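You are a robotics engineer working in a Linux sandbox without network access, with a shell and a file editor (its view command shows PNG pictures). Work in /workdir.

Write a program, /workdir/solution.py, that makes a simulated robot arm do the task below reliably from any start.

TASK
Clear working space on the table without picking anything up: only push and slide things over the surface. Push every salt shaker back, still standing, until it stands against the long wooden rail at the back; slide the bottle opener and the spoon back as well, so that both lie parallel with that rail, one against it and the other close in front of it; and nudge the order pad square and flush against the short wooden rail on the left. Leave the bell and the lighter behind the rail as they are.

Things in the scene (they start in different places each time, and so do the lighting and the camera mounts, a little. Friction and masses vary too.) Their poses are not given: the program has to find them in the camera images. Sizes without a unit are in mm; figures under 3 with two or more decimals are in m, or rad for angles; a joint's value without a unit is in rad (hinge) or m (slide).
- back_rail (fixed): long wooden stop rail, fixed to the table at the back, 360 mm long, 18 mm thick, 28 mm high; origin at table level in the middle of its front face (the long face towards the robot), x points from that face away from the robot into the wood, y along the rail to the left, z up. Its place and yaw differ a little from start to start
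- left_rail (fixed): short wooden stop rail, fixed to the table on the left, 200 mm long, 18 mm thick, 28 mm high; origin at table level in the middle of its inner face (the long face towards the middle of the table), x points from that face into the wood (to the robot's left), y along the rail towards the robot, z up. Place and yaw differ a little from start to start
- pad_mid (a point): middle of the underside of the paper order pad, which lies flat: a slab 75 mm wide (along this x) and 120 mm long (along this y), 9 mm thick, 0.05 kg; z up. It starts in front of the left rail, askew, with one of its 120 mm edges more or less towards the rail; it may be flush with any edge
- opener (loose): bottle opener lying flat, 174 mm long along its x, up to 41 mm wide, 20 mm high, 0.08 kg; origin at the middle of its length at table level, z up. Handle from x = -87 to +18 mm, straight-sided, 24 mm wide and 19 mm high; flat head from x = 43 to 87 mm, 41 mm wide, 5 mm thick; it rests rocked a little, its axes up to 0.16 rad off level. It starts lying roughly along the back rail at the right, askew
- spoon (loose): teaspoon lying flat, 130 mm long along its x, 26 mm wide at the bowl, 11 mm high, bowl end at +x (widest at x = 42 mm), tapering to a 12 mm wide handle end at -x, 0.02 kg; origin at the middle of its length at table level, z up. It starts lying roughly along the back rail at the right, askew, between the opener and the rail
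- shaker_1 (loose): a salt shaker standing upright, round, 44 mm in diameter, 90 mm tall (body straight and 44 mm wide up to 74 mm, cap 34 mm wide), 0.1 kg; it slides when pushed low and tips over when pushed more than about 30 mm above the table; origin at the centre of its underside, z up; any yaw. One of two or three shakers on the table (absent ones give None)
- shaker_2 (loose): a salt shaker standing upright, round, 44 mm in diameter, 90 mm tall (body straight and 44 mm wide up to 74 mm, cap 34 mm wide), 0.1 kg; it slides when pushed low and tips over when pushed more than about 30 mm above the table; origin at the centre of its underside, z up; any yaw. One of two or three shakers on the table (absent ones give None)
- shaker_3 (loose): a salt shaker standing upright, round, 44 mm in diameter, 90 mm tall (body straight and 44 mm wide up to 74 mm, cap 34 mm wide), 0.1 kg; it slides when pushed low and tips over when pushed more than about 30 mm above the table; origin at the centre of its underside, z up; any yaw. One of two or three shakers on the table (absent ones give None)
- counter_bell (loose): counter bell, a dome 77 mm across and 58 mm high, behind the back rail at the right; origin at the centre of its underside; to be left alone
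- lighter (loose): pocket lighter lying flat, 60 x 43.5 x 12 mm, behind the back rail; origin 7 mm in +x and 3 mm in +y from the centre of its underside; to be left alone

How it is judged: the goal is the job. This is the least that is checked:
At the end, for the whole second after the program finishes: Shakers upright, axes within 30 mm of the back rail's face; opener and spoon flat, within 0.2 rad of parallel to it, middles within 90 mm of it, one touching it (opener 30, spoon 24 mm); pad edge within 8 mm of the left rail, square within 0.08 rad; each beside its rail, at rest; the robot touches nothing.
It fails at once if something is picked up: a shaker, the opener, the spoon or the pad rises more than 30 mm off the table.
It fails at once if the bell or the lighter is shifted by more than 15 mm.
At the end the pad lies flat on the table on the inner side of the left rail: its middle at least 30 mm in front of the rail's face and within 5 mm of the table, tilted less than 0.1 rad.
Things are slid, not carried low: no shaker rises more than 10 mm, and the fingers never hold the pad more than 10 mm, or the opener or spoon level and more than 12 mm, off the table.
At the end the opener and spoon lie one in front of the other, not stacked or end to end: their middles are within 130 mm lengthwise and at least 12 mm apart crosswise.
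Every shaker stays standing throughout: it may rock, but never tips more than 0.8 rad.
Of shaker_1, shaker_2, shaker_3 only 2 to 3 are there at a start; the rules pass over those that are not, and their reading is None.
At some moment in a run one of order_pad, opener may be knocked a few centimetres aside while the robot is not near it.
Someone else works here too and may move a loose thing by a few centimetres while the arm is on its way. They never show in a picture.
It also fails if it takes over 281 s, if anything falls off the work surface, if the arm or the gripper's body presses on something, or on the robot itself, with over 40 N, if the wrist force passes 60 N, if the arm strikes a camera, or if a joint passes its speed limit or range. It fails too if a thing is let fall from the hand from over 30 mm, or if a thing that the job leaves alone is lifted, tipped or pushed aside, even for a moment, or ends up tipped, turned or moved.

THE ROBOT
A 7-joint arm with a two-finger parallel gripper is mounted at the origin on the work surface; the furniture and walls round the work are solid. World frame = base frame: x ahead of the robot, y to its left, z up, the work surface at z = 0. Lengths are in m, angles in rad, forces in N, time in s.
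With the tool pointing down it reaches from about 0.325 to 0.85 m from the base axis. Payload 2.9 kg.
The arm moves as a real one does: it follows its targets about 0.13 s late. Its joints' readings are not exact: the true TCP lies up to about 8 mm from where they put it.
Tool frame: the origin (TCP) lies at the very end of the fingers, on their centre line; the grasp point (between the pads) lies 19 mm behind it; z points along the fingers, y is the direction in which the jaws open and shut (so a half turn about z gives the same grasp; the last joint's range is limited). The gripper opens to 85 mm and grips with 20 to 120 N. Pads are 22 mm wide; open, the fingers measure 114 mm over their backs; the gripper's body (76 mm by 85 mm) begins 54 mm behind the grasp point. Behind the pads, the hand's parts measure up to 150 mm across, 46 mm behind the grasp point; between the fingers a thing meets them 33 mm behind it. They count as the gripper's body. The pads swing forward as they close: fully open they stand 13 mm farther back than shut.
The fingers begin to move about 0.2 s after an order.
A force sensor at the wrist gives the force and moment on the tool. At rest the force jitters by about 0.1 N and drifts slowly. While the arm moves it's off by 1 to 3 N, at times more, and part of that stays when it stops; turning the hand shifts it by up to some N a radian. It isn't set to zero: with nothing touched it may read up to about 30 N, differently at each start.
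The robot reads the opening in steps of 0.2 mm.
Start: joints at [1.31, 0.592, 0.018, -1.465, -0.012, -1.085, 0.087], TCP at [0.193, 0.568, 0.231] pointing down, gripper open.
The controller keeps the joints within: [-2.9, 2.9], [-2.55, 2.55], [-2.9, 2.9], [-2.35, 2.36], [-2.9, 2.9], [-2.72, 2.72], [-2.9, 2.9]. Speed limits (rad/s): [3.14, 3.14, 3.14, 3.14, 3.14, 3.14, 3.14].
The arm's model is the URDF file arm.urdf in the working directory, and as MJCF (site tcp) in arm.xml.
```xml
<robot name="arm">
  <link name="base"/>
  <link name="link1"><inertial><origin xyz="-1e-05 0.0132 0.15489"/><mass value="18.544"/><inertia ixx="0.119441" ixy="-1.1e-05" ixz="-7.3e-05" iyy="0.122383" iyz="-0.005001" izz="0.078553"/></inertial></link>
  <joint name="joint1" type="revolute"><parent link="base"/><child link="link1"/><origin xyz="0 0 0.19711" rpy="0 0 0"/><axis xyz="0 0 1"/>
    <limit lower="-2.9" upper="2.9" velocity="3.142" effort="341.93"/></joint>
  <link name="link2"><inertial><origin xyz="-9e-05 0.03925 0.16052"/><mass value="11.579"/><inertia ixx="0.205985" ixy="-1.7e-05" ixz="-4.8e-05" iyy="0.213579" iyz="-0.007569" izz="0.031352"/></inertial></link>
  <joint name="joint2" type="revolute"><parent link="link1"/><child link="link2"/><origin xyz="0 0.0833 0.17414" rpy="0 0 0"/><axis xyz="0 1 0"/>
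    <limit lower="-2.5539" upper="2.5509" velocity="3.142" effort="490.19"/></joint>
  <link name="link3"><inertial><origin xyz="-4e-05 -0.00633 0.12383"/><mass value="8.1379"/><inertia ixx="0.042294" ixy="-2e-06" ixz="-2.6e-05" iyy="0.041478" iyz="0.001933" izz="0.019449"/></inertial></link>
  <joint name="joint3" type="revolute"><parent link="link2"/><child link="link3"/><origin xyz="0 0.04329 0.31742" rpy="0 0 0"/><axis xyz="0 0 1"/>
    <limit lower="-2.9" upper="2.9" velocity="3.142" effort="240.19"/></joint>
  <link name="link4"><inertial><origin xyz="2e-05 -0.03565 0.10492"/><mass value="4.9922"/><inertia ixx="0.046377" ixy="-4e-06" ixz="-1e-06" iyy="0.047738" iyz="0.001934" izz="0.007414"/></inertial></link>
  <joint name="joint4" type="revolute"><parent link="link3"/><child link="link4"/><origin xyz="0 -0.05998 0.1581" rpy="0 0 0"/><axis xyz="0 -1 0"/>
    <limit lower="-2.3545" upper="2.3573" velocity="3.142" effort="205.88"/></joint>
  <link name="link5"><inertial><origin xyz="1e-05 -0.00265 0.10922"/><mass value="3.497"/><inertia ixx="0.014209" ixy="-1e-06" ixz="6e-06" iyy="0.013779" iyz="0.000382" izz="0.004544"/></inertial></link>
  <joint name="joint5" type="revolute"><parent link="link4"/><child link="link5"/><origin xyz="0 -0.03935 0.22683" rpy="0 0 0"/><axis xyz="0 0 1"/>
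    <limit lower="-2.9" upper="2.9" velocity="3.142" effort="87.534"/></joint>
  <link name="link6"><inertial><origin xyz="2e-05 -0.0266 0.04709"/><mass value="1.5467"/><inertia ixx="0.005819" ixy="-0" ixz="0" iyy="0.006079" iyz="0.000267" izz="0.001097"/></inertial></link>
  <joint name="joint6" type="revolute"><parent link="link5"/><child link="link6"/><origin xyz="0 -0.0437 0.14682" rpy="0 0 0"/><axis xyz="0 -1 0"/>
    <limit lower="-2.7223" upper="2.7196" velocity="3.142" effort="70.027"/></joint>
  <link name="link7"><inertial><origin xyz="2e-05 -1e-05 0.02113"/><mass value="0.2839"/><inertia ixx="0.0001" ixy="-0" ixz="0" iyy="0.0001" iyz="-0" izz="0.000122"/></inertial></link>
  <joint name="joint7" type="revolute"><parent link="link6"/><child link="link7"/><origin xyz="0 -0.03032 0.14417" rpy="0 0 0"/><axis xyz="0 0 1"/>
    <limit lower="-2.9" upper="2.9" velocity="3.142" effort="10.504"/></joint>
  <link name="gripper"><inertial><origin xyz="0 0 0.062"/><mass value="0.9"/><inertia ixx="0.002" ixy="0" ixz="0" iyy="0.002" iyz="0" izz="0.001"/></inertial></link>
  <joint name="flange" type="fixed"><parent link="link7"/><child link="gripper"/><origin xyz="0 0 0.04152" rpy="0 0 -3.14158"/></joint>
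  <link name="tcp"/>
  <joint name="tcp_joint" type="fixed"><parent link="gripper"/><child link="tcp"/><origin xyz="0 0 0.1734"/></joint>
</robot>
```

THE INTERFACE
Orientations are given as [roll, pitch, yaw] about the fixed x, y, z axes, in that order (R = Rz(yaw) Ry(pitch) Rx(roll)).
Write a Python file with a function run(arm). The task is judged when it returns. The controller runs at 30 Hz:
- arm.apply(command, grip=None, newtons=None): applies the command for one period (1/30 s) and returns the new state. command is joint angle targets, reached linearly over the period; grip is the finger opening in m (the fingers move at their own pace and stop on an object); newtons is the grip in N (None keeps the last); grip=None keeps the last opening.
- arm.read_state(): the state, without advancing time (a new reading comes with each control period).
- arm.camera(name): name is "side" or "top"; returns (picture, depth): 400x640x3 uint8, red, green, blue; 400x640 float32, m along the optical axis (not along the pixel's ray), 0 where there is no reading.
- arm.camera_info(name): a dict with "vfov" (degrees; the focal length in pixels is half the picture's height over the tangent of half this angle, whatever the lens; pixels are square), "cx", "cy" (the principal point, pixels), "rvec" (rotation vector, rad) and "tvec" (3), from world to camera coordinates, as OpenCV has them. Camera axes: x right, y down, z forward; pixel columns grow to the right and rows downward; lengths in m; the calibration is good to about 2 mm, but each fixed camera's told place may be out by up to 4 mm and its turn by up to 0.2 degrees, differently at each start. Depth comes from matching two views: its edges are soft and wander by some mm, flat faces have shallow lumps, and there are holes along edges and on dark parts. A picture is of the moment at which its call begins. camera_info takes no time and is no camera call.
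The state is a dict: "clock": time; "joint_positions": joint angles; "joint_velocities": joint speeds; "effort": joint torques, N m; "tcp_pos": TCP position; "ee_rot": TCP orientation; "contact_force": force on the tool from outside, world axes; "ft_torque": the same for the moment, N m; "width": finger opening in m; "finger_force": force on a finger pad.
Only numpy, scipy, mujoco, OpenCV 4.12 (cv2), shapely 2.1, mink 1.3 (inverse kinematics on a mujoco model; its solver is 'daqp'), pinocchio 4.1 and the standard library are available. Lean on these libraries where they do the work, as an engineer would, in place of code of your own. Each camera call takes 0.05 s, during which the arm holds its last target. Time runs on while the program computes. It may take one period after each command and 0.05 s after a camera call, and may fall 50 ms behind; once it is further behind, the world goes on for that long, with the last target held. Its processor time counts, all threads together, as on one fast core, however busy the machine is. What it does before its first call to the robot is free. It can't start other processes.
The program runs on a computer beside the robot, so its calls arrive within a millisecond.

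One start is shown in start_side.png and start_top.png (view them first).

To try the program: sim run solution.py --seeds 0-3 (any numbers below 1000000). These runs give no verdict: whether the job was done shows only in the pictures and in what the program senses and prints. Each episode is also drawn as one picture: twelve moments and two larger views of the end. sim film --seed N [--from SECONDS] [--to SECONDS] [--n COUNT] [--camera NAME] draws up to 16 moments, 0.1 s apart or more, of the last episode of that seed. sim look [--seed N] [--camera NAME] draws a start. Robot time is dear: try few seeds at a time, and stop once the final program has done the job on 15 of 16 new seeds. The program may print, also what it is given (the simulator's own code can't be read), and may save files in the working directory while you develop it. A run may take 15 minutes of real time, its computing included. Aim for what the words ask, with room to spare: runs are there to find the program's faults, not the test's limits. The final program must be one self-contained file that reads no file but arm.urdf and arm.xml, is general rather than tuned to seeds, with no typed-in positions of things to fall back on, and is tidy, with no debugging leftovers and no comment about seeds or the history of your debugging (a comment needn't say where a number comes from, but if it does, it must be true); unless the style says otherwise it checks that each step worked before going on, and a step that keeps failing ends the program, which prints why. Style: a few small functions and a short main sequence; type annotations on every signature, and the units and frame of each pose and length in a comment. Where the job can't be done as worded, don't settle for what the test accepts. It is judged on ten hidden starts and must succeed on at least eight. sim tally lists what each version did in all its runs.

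View /workdir/start_side.png

View /workdir/start_top.png

```bash
cd /workdir; ls -la; cat arm.xml; sim --help; nproc
```

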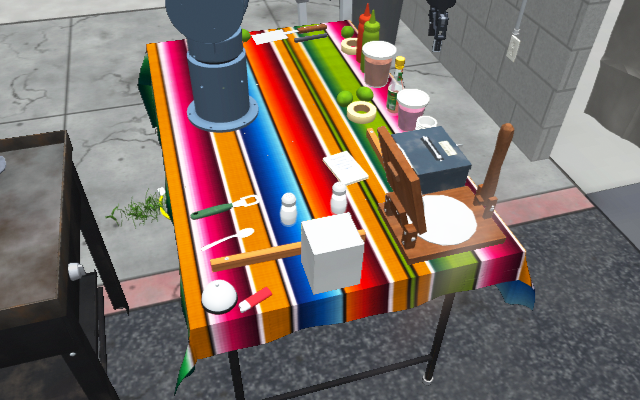

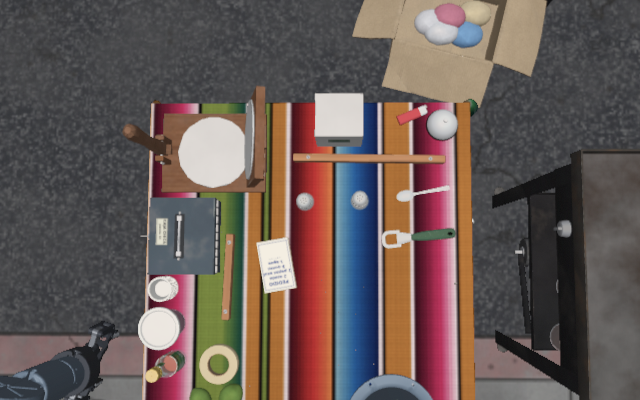

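```text
total 716
drwxr-xr-x  3 agent agent   4096 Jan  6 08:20 .
drwxr-xr-x 23 root  root    4096 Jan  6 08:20 ..
-rw-r--r--  1 agent agent   3506 Jan  1  1970 arm.urdf
-rw-r--r--  1 agent agent   2439 Jan  1  1970 arm.xml
drwxr-xr-x  2 agent agent   4096 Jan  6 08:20 pics
-rw-r--r--  1 agent agent 400814 Jan  1  1970 start_side.png
-rw-r--r--  1 agent agent 309612 Jan  1  1970 start_top.png
<mujoco model="arm">
  <compiler angle="radian" eulerseq="XYZ"/>
  <worldbody>
    <body name="link1" pos="0 0 0.19711" euler="0 0 0">
      <joint name="joint1" axis="0 0 1" range="-2.9 2.9" armature="8.77"/>
      <inertial pos="-1e-05 0.0132 0.15489" mass="18.544" fullinertia="0.119441 0.122383 0.078553 -1.1e-05 -7.3e-05 -0.005001"/>
      <body name="link2" pos="0 0.0833 0.17414" euler="0 0 0">
        <joint name="joint2" axis="0 1 0" range="-2.5539 2.5509" armature="25.7"/>
        <inertial pos="-9e-05 0.03925 0.16052" mass="11.579" fullinertia="0.205985 0.213579 0.031352 -1.7e-05 -4.8e-05 -0.007569"/>
        <body name="link3" pos="0 0.04329 0.31742" euler="0 0 0">
          <joint name="joint3" axis="0 0 1" range="-2.9 2.9" armature="4.81"/>
          <inertial pos="-4e-05 -0.00633 0.12383" mass="8.1379" fullinertia="0.042294 0.041478 0.019449 -2e-06 -2.6e-05 0.001933"/>
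          <body name="link4" pos="0 -0.05998 0.1581" euler="0 0 0">
            <joint name="joint4" axis="0 -1 0" range="-2.3545 2.3573" armature="4.63"/>
            <inertial pos="2e-05 -0.03565 0.10492" mass="4.9922" fullinertia="0.046377 0.047738 0.007414 -4e-06 -1e-06 0.001934"/>
            <body name="link5" pos="0 -0.03935 0.22683" euler="0 0 0">
              <joint name="joint5" axis="0 0 1" range="-2.9 2.9" armature="0.949"/>
              <inertial pos="1e-05 -0.00265 0.10922" mass="3.497" fullinertia="0.014209 0.013779 0.004544 -1e-06 6e-06 0.000382"/>
              <body name="link6" pos="0 -0.0437 0.14682" euler="0 0 0">
                <joint name="joint6" axis="0 -1 0" range="-2.7223 2.7196" armature="0.903"/>
                <inertial pos="2e-05 -0.0266 0.04709" mass="1.5467" fullinertia="0.005819 0.006079 0.001097 -0 0 0.000267"/>
                <body name="link7" pos="0 -0.03032 0.14417" euler="0 0 0">
                  <joint name="joint7" axis="0 0 1" range="-2.9 2.9" armature="0.0408"/>
                  <inertial pos="2e-05 -1e-05 0.02113" mass="0.2839" fullinertia="0.0001 0.0001 0.000122 -0 0 -0"/>
                  <body name="gripper" pos="0 0 0.04152" euler="0 0 -3.14158">
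                    <inertial pos="0 0 0.062" mass="0.9" diaginertia="0.002 0.002 0.001"/>
                    <site name="tcp" pos="0 0 0.1734"/>
                  </body>
                </body>
              </body>
            </body>
          </body>
        </body>
      </body>
    </body>
  </worldbody>
</mujoco>usage: sim [-h] {run,look,film,tally} ...

positional arguments:
  {run,look,film,tally}

options:
  -h, --help            show this help message and exit
4
```

```bash
cd /workdir; for c in run look film tally; do sim $c --help; done; for s in 1 2 3; do sim look --seed $s --camera top; done; ls pics; python -c "import matplotlib; print(matplotlib.__version__)"
```

```text
usage: sim run [-h] [--seeds SEEDS] [--film] program

positional arguments:
  program

options:
  -h, --help     show this help message and exit
  --seeds SEEDS
  --film
usage: sim look [-h] [--seed SEED] [--camera CAMERA]

options:
  -h, --help       show this help message and exit
  --seed SEED
  --camera CAMERA
usage: sim film [-h] [--seed SEED] [--from START] [--to STOP] [--n N]
                [--camera CAMERA]

options:
  -h, --help       show this help message and exit
  --seed SEED
  --from START
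  --to STOP
  --n N
  --camera CAMERA
usage: sim tally [-h] [program]

positional arguments:
  program

options:
  -h, --help  show this help message and exit
picture: /workdir/pics/look_1.png
picture: /workdir/pics/look_2.png
picture: /workdir/pics/look_3.png
look_1.png
look_2.png
look_3.png
Traceback (most recent call last):
  File "<string>", line 1, in <module>
    import matplotlib; print(matplotlib.__version__)
    ^^^^^^^^^^^^^^^^^
ModuleNotFoundError: No module named 'matplotlib'
```

```bash
cd /workdir; mkdir -p data; cat > cap.py <<'E'
import numpy as np, pickle, os, time
def run(arm):
    n=len(os.listdir('data'))
    d={'state':arm.read_state()}
    for c in ('top','side'):
        d[c]=[arm.camera(c) for _ in range(4)]
        d[c+'_info']=arm.camera_info(c)
    pickle.dump(d,open(f'data/{n:03d}.pk','wb'))
    print(n,d['state'],d['top_info'],d['side_info'])
E
time sim run cap.py --seeds 0-0; ls data
```

View /workdir/pics/look_1.png

```text
seed 0: ran (1.7 s)
  peaks (forces smoothed over 0.04 s; joint_speed as a share of its limit): {'wrist_N': 0.16, 'joint_speed': 0.0}
  printed:
    0 {'clock': 0.0, 'joint_positions': array([ 1.30960715,  0.59201249,  0.01993965, -1.47131015, -0.01050444,
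           -1.08492577,  0.08720901]), 'joint_velocities': array([-0.00862156, -0.00249049, -0.00663107,  0.00019629,  0.00032715,
            0.00501049,  0.0008758 ]), 'effort': array([-2.89065488e-01, -1.26611687e+02, -6.95197809e+00,  2.26905480e+01,
           -1.78541250e+00,  2.26255355e-02,  1.37958716e-02]), 'tcp_pos': array([0.19112901, 0.56522417, 0.22887995]), 'ee_rot': array([-3.14029868,  0.00666948,  1.24390916]), 'contact_force': array([  3.40867292,   6.58930581, -11.03950048]), 'ft_torque': array([ 0.1602966 , -0.20514055, -0.07479778]), 'finger_force': 0.0, 'width': 0.085413} {'vfov': 38.6051142652513, 'cx': 328.6769591363078, 'cy': 200.15208994745862, 'rvec': array([ 2.17819196, -2.16910221,  0.10491936]), 'tvec': array([0.14151055, 0.52756952, 1.30088998])} {'vfov': 40.04712399552153, 'cx': 316.64730456866147, 'cy': 199.45587686635963, 'rvec': array([ 1.95443636,  1.46796951, -0.62651228]), 'tvec': array([-0.24796632, -0.28853922,  1.6608981 ])}
1 run
000.pk

real	0m7.615s
user	0m0.035s
sys	0m0.004s
```

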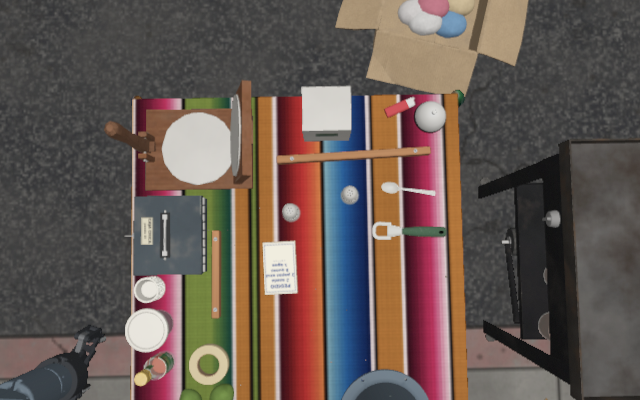

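```bash
cd /workdir; sed -i 's/    print(n.*/    print(n)/' cap.py; sim run cap.py --seeds 1-11 | grep -v peaks | tr '\n' ' '; ls data
cat > viz.py <<'E'
import numpy as np, pickle, cv2
def load(n): return pickle.load(open(f'data/{n:03d}.pk','rb'))
def cloud(depth,info):
    f=200/np.tan(np.radians(info['vfov'])/2)
    v,u=np.mgrid[:400,:640]
    p=np.dstack([(u-info['cx'])/f*depth,(v-info['cy'])/f*depth,depth])
    R=cv2.Rodrigues(np.array(info['rvec']))[0]
    return (p-info['tvec'])@R
if __name__=='__main__':
    d=load(0)
    for c in('top','side'):
        i=d[c+'_info'];R=cv2.Rodrigues(i['rvec'])[0];print(-R.T@i['tvec'])
    rows=[]
    for c,sl in(('top',np.s_[90:330,200:480]),('side',np.s_[100:340,170:450])):
        im,dep=d[c][0]
        z=cloud(dep,d[c+'_info'])[...,2]
        h=cv2.applyColorMap(np.clip((z+.005)/.04*255,0,255).astype(np.uint8),cv2.COLORMAP_TURBO);h[dep==0]=0
        rows.append(np.hstack([im[sl][...,::-1],h[sl]]))
        print(np.std([x[1] for x in d[c]],0)[250:300,320:360].mean(),z[250:300,320:360].mean(),z[250:300,320:360].std())
    cv2.imwrite('pics/v.png',cv2.resize(np.vstack(rows),None,fx=3,fy=3,interpolation=cv2.INTER_NEAREST))
E
python viz.py
```

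View /workdir/pics/v.png

```text
seed 1: ran (1.7 s)   printed:     1 seed 2: ran (1.7 s)   printed:     1 seed 3: ran (1.7 s)   printed:     1 seed 4: ran (1.7 s)   printed:     1 seed 5: ran (1.7 s)   printed:     2 seed 6: ran (1.7 s)   printed:     2 seed 7: ran (1.7 s)   printed:     2 seed 8: ran (1.7 s)   printed:     2 seed 9: ran (1.7 s)   printed:     3 seed 10: ran (1.7 s)   printed:     3 seed 11: ran (1.7 s)   printed:     3 11 run 000.pk
001.pk
002.pk
003.pk
[0.40151937 0.14570312 1.34470159]
[ 1.40207622 -0.12966079  0.95952854]
0.016203618 0.014425357577786489 0.11567910157222208
0.008943603 0.0450895165364182 0.06232713196918376
```

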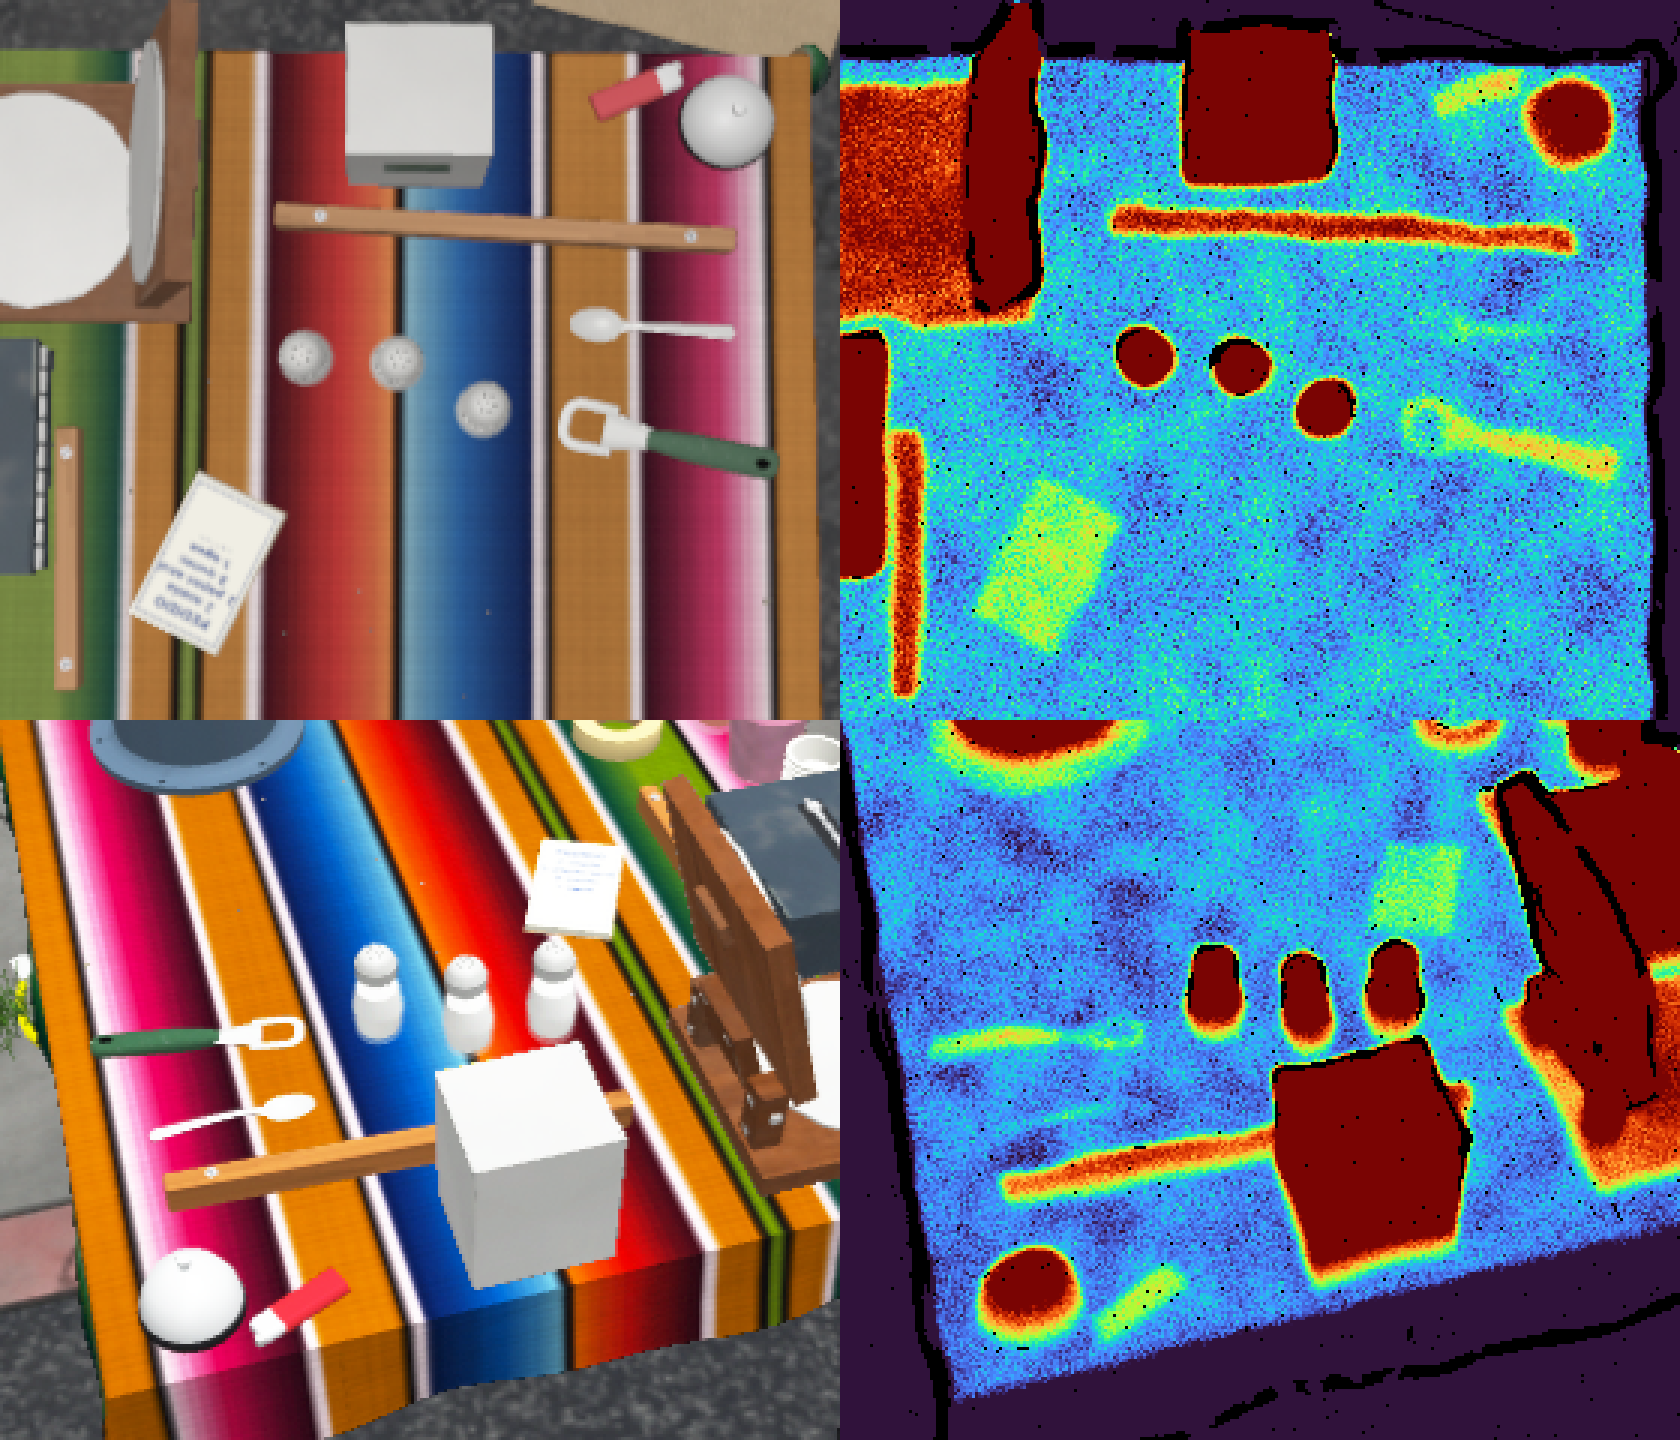

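```bash
cd /workdir; rm data/*; cat > cap.py <<'E'
import numpy as np, pickle
def run(arm):
    d={'state':arm.read_state()}
    for c in ('top','side'):
        d[c]=[arm.camera(c) for _ in range(4)]
        d[c+'_info']=arm.camera_info(c)
    n='%06d'%(d['top_info']['cx']*1e6%1e6)
    pickle.dump(d,open(f'data/{n}.pk','wb'))
    print(n)
E
sim run cap.py --seeds 0-15 | grep -v peaks | tr '\n' ' ' | tee log; python - <<'E'
import re,os
for s,n in re.findall(r'seed (\d+): ran \S+ s\)\s+printed:\s+(\d+)',open('log').read()): os.rename(f'data/{n}.pk',f'data/{int(s):03d}.pk')
E
cat > v2.py <<'E'
from viz import *
T=[]
for n in range(16):
    d=load(n);i=d['top_info'];f=200/np.tan(np.radians(i['vfov'])/2);R=cv2.Rodrigues(i['rvec'])[0]
    X,Y=np.meshgrid(np.arange(.78,.2,-.00125),np.arange(.36,-.26,-.00125),indexing='ij')
    p=np.dstack([X,Y,X*0+.01])@R.T+i['tvec']
    im=cv2.remap(d['top'][0][0][...,::-1],(p[...,0]/p[...,2]*f+i['cx']).astype('f4'),(p[...,1]/p[...,2]*f+i['cy']).astype('f4'),cv2.INTER_CUBIC)
    for x in np.arange(.2,.8,.1):
        for y in np.arange(-.2,.4,.1): cv2.circle(im,(int((.36-y)/.00125),int((.78-x)/.00125)),2,(0,255,255) if abs(y)>.01 else (0,0,0),-1)
    T.append(im)
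cv2.imwrite('pics/v.png',np.vstack([np.hstack(T[k:k+4]) for k in range(0,16,4)]))
E
python v2.py
```

View /workdir/pics/v.png

```text
seed 0: ran (1.7 s)   printed:     676959 seed 1: ran (1.7 s)   printed:     676959 seed 2: ran (1.7 s)   printed:     676959 seed 3: ran (1.7 s)   printed:     676959 seed 4: ran (1.7 s)   printed:     676959 seed 5: ran (1.7 s)   printed:     676959 seed 6: ran (1.7 s)   printed:     676959 seed 7: ran (1.7 s)   printed:     676959 seed 8: ran (1.7 s)   printed:     676959 seed 9: ran (1.7 s)   printed:     676959 seed 10: ran (1.7 s)   printed:     676959 seed 11: ran (1.7 s)   printed:     676959 seed 12: ran (1.7 s)   printed:     676959 seed 13: ran (1.7 s)   printed:     676959 seed 14: ran (1.7 s)   printed:     676959 seed 15: ran (1.7 s)   printed:     676959 16 run 
Traceback (most recent call last):
  File "<stdin>", line 2, in <module>
FileNotFoundError: [Errno 2] No such file or directory: 'data/676959.pk' -> 'data/001.pk'
Traceback (most recent call last):
  File "/workdir/v2.py", line 4, in <module>
    d=load(n);i=d['top_info'];f=200/np.tan(np.radians(i['vfov'])/2);R=cv2.Rodrigues(i['rvec'])[0]
  File "/workdir/viz.py", line 2, in load
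    def load(n): return pickle.load(open(f'data/{n:03d}.pk','rb'))
                                    ~~~~^^^^^^^^^^^^^^^^^^^^^^^^^
FileNotFoundError: [Errno 2] No such file or directory: 'data/001.pk'
```

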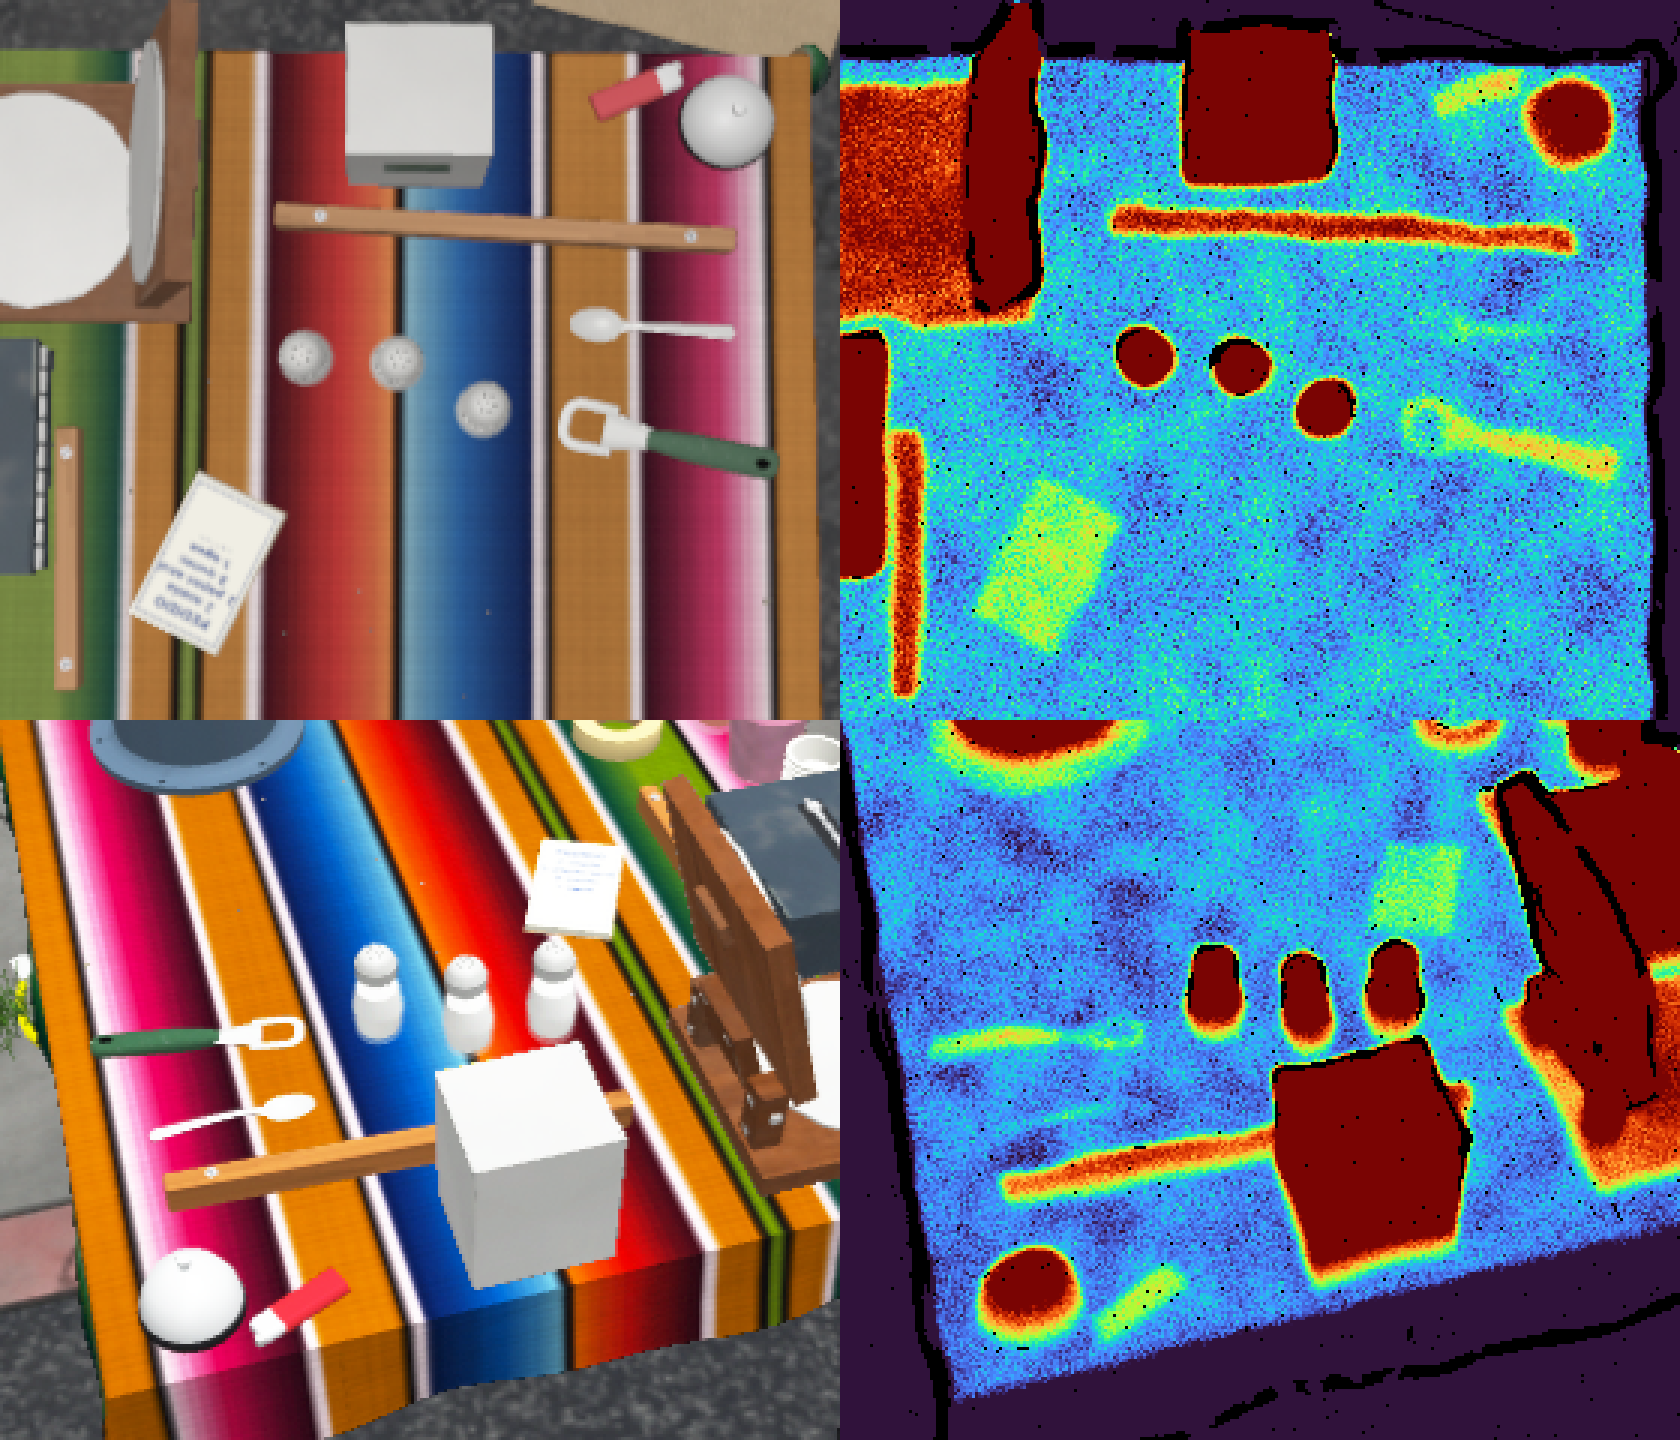

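```bash
cd /workdir; rm data/*; sed -i "s/d\['top_info'\]\['cx'\]\*1e6/d['top_info']['tvec'][2]*1e8/" cap.py
sim run cap.py --seeds 0-15 | grep -v peaks | tr '\n' ' ' > log; python - <<'E'
import re,os
for s,n in re.findall(r'seed (\d+): ran \S+ s\)\s+printed:\s+(\d+)',open('log').read()): os.rename(f'data/{n}.pk',f'data/{int(s):03d}.pk')
E
python v2.py
```

View /workdir/pics/v.png

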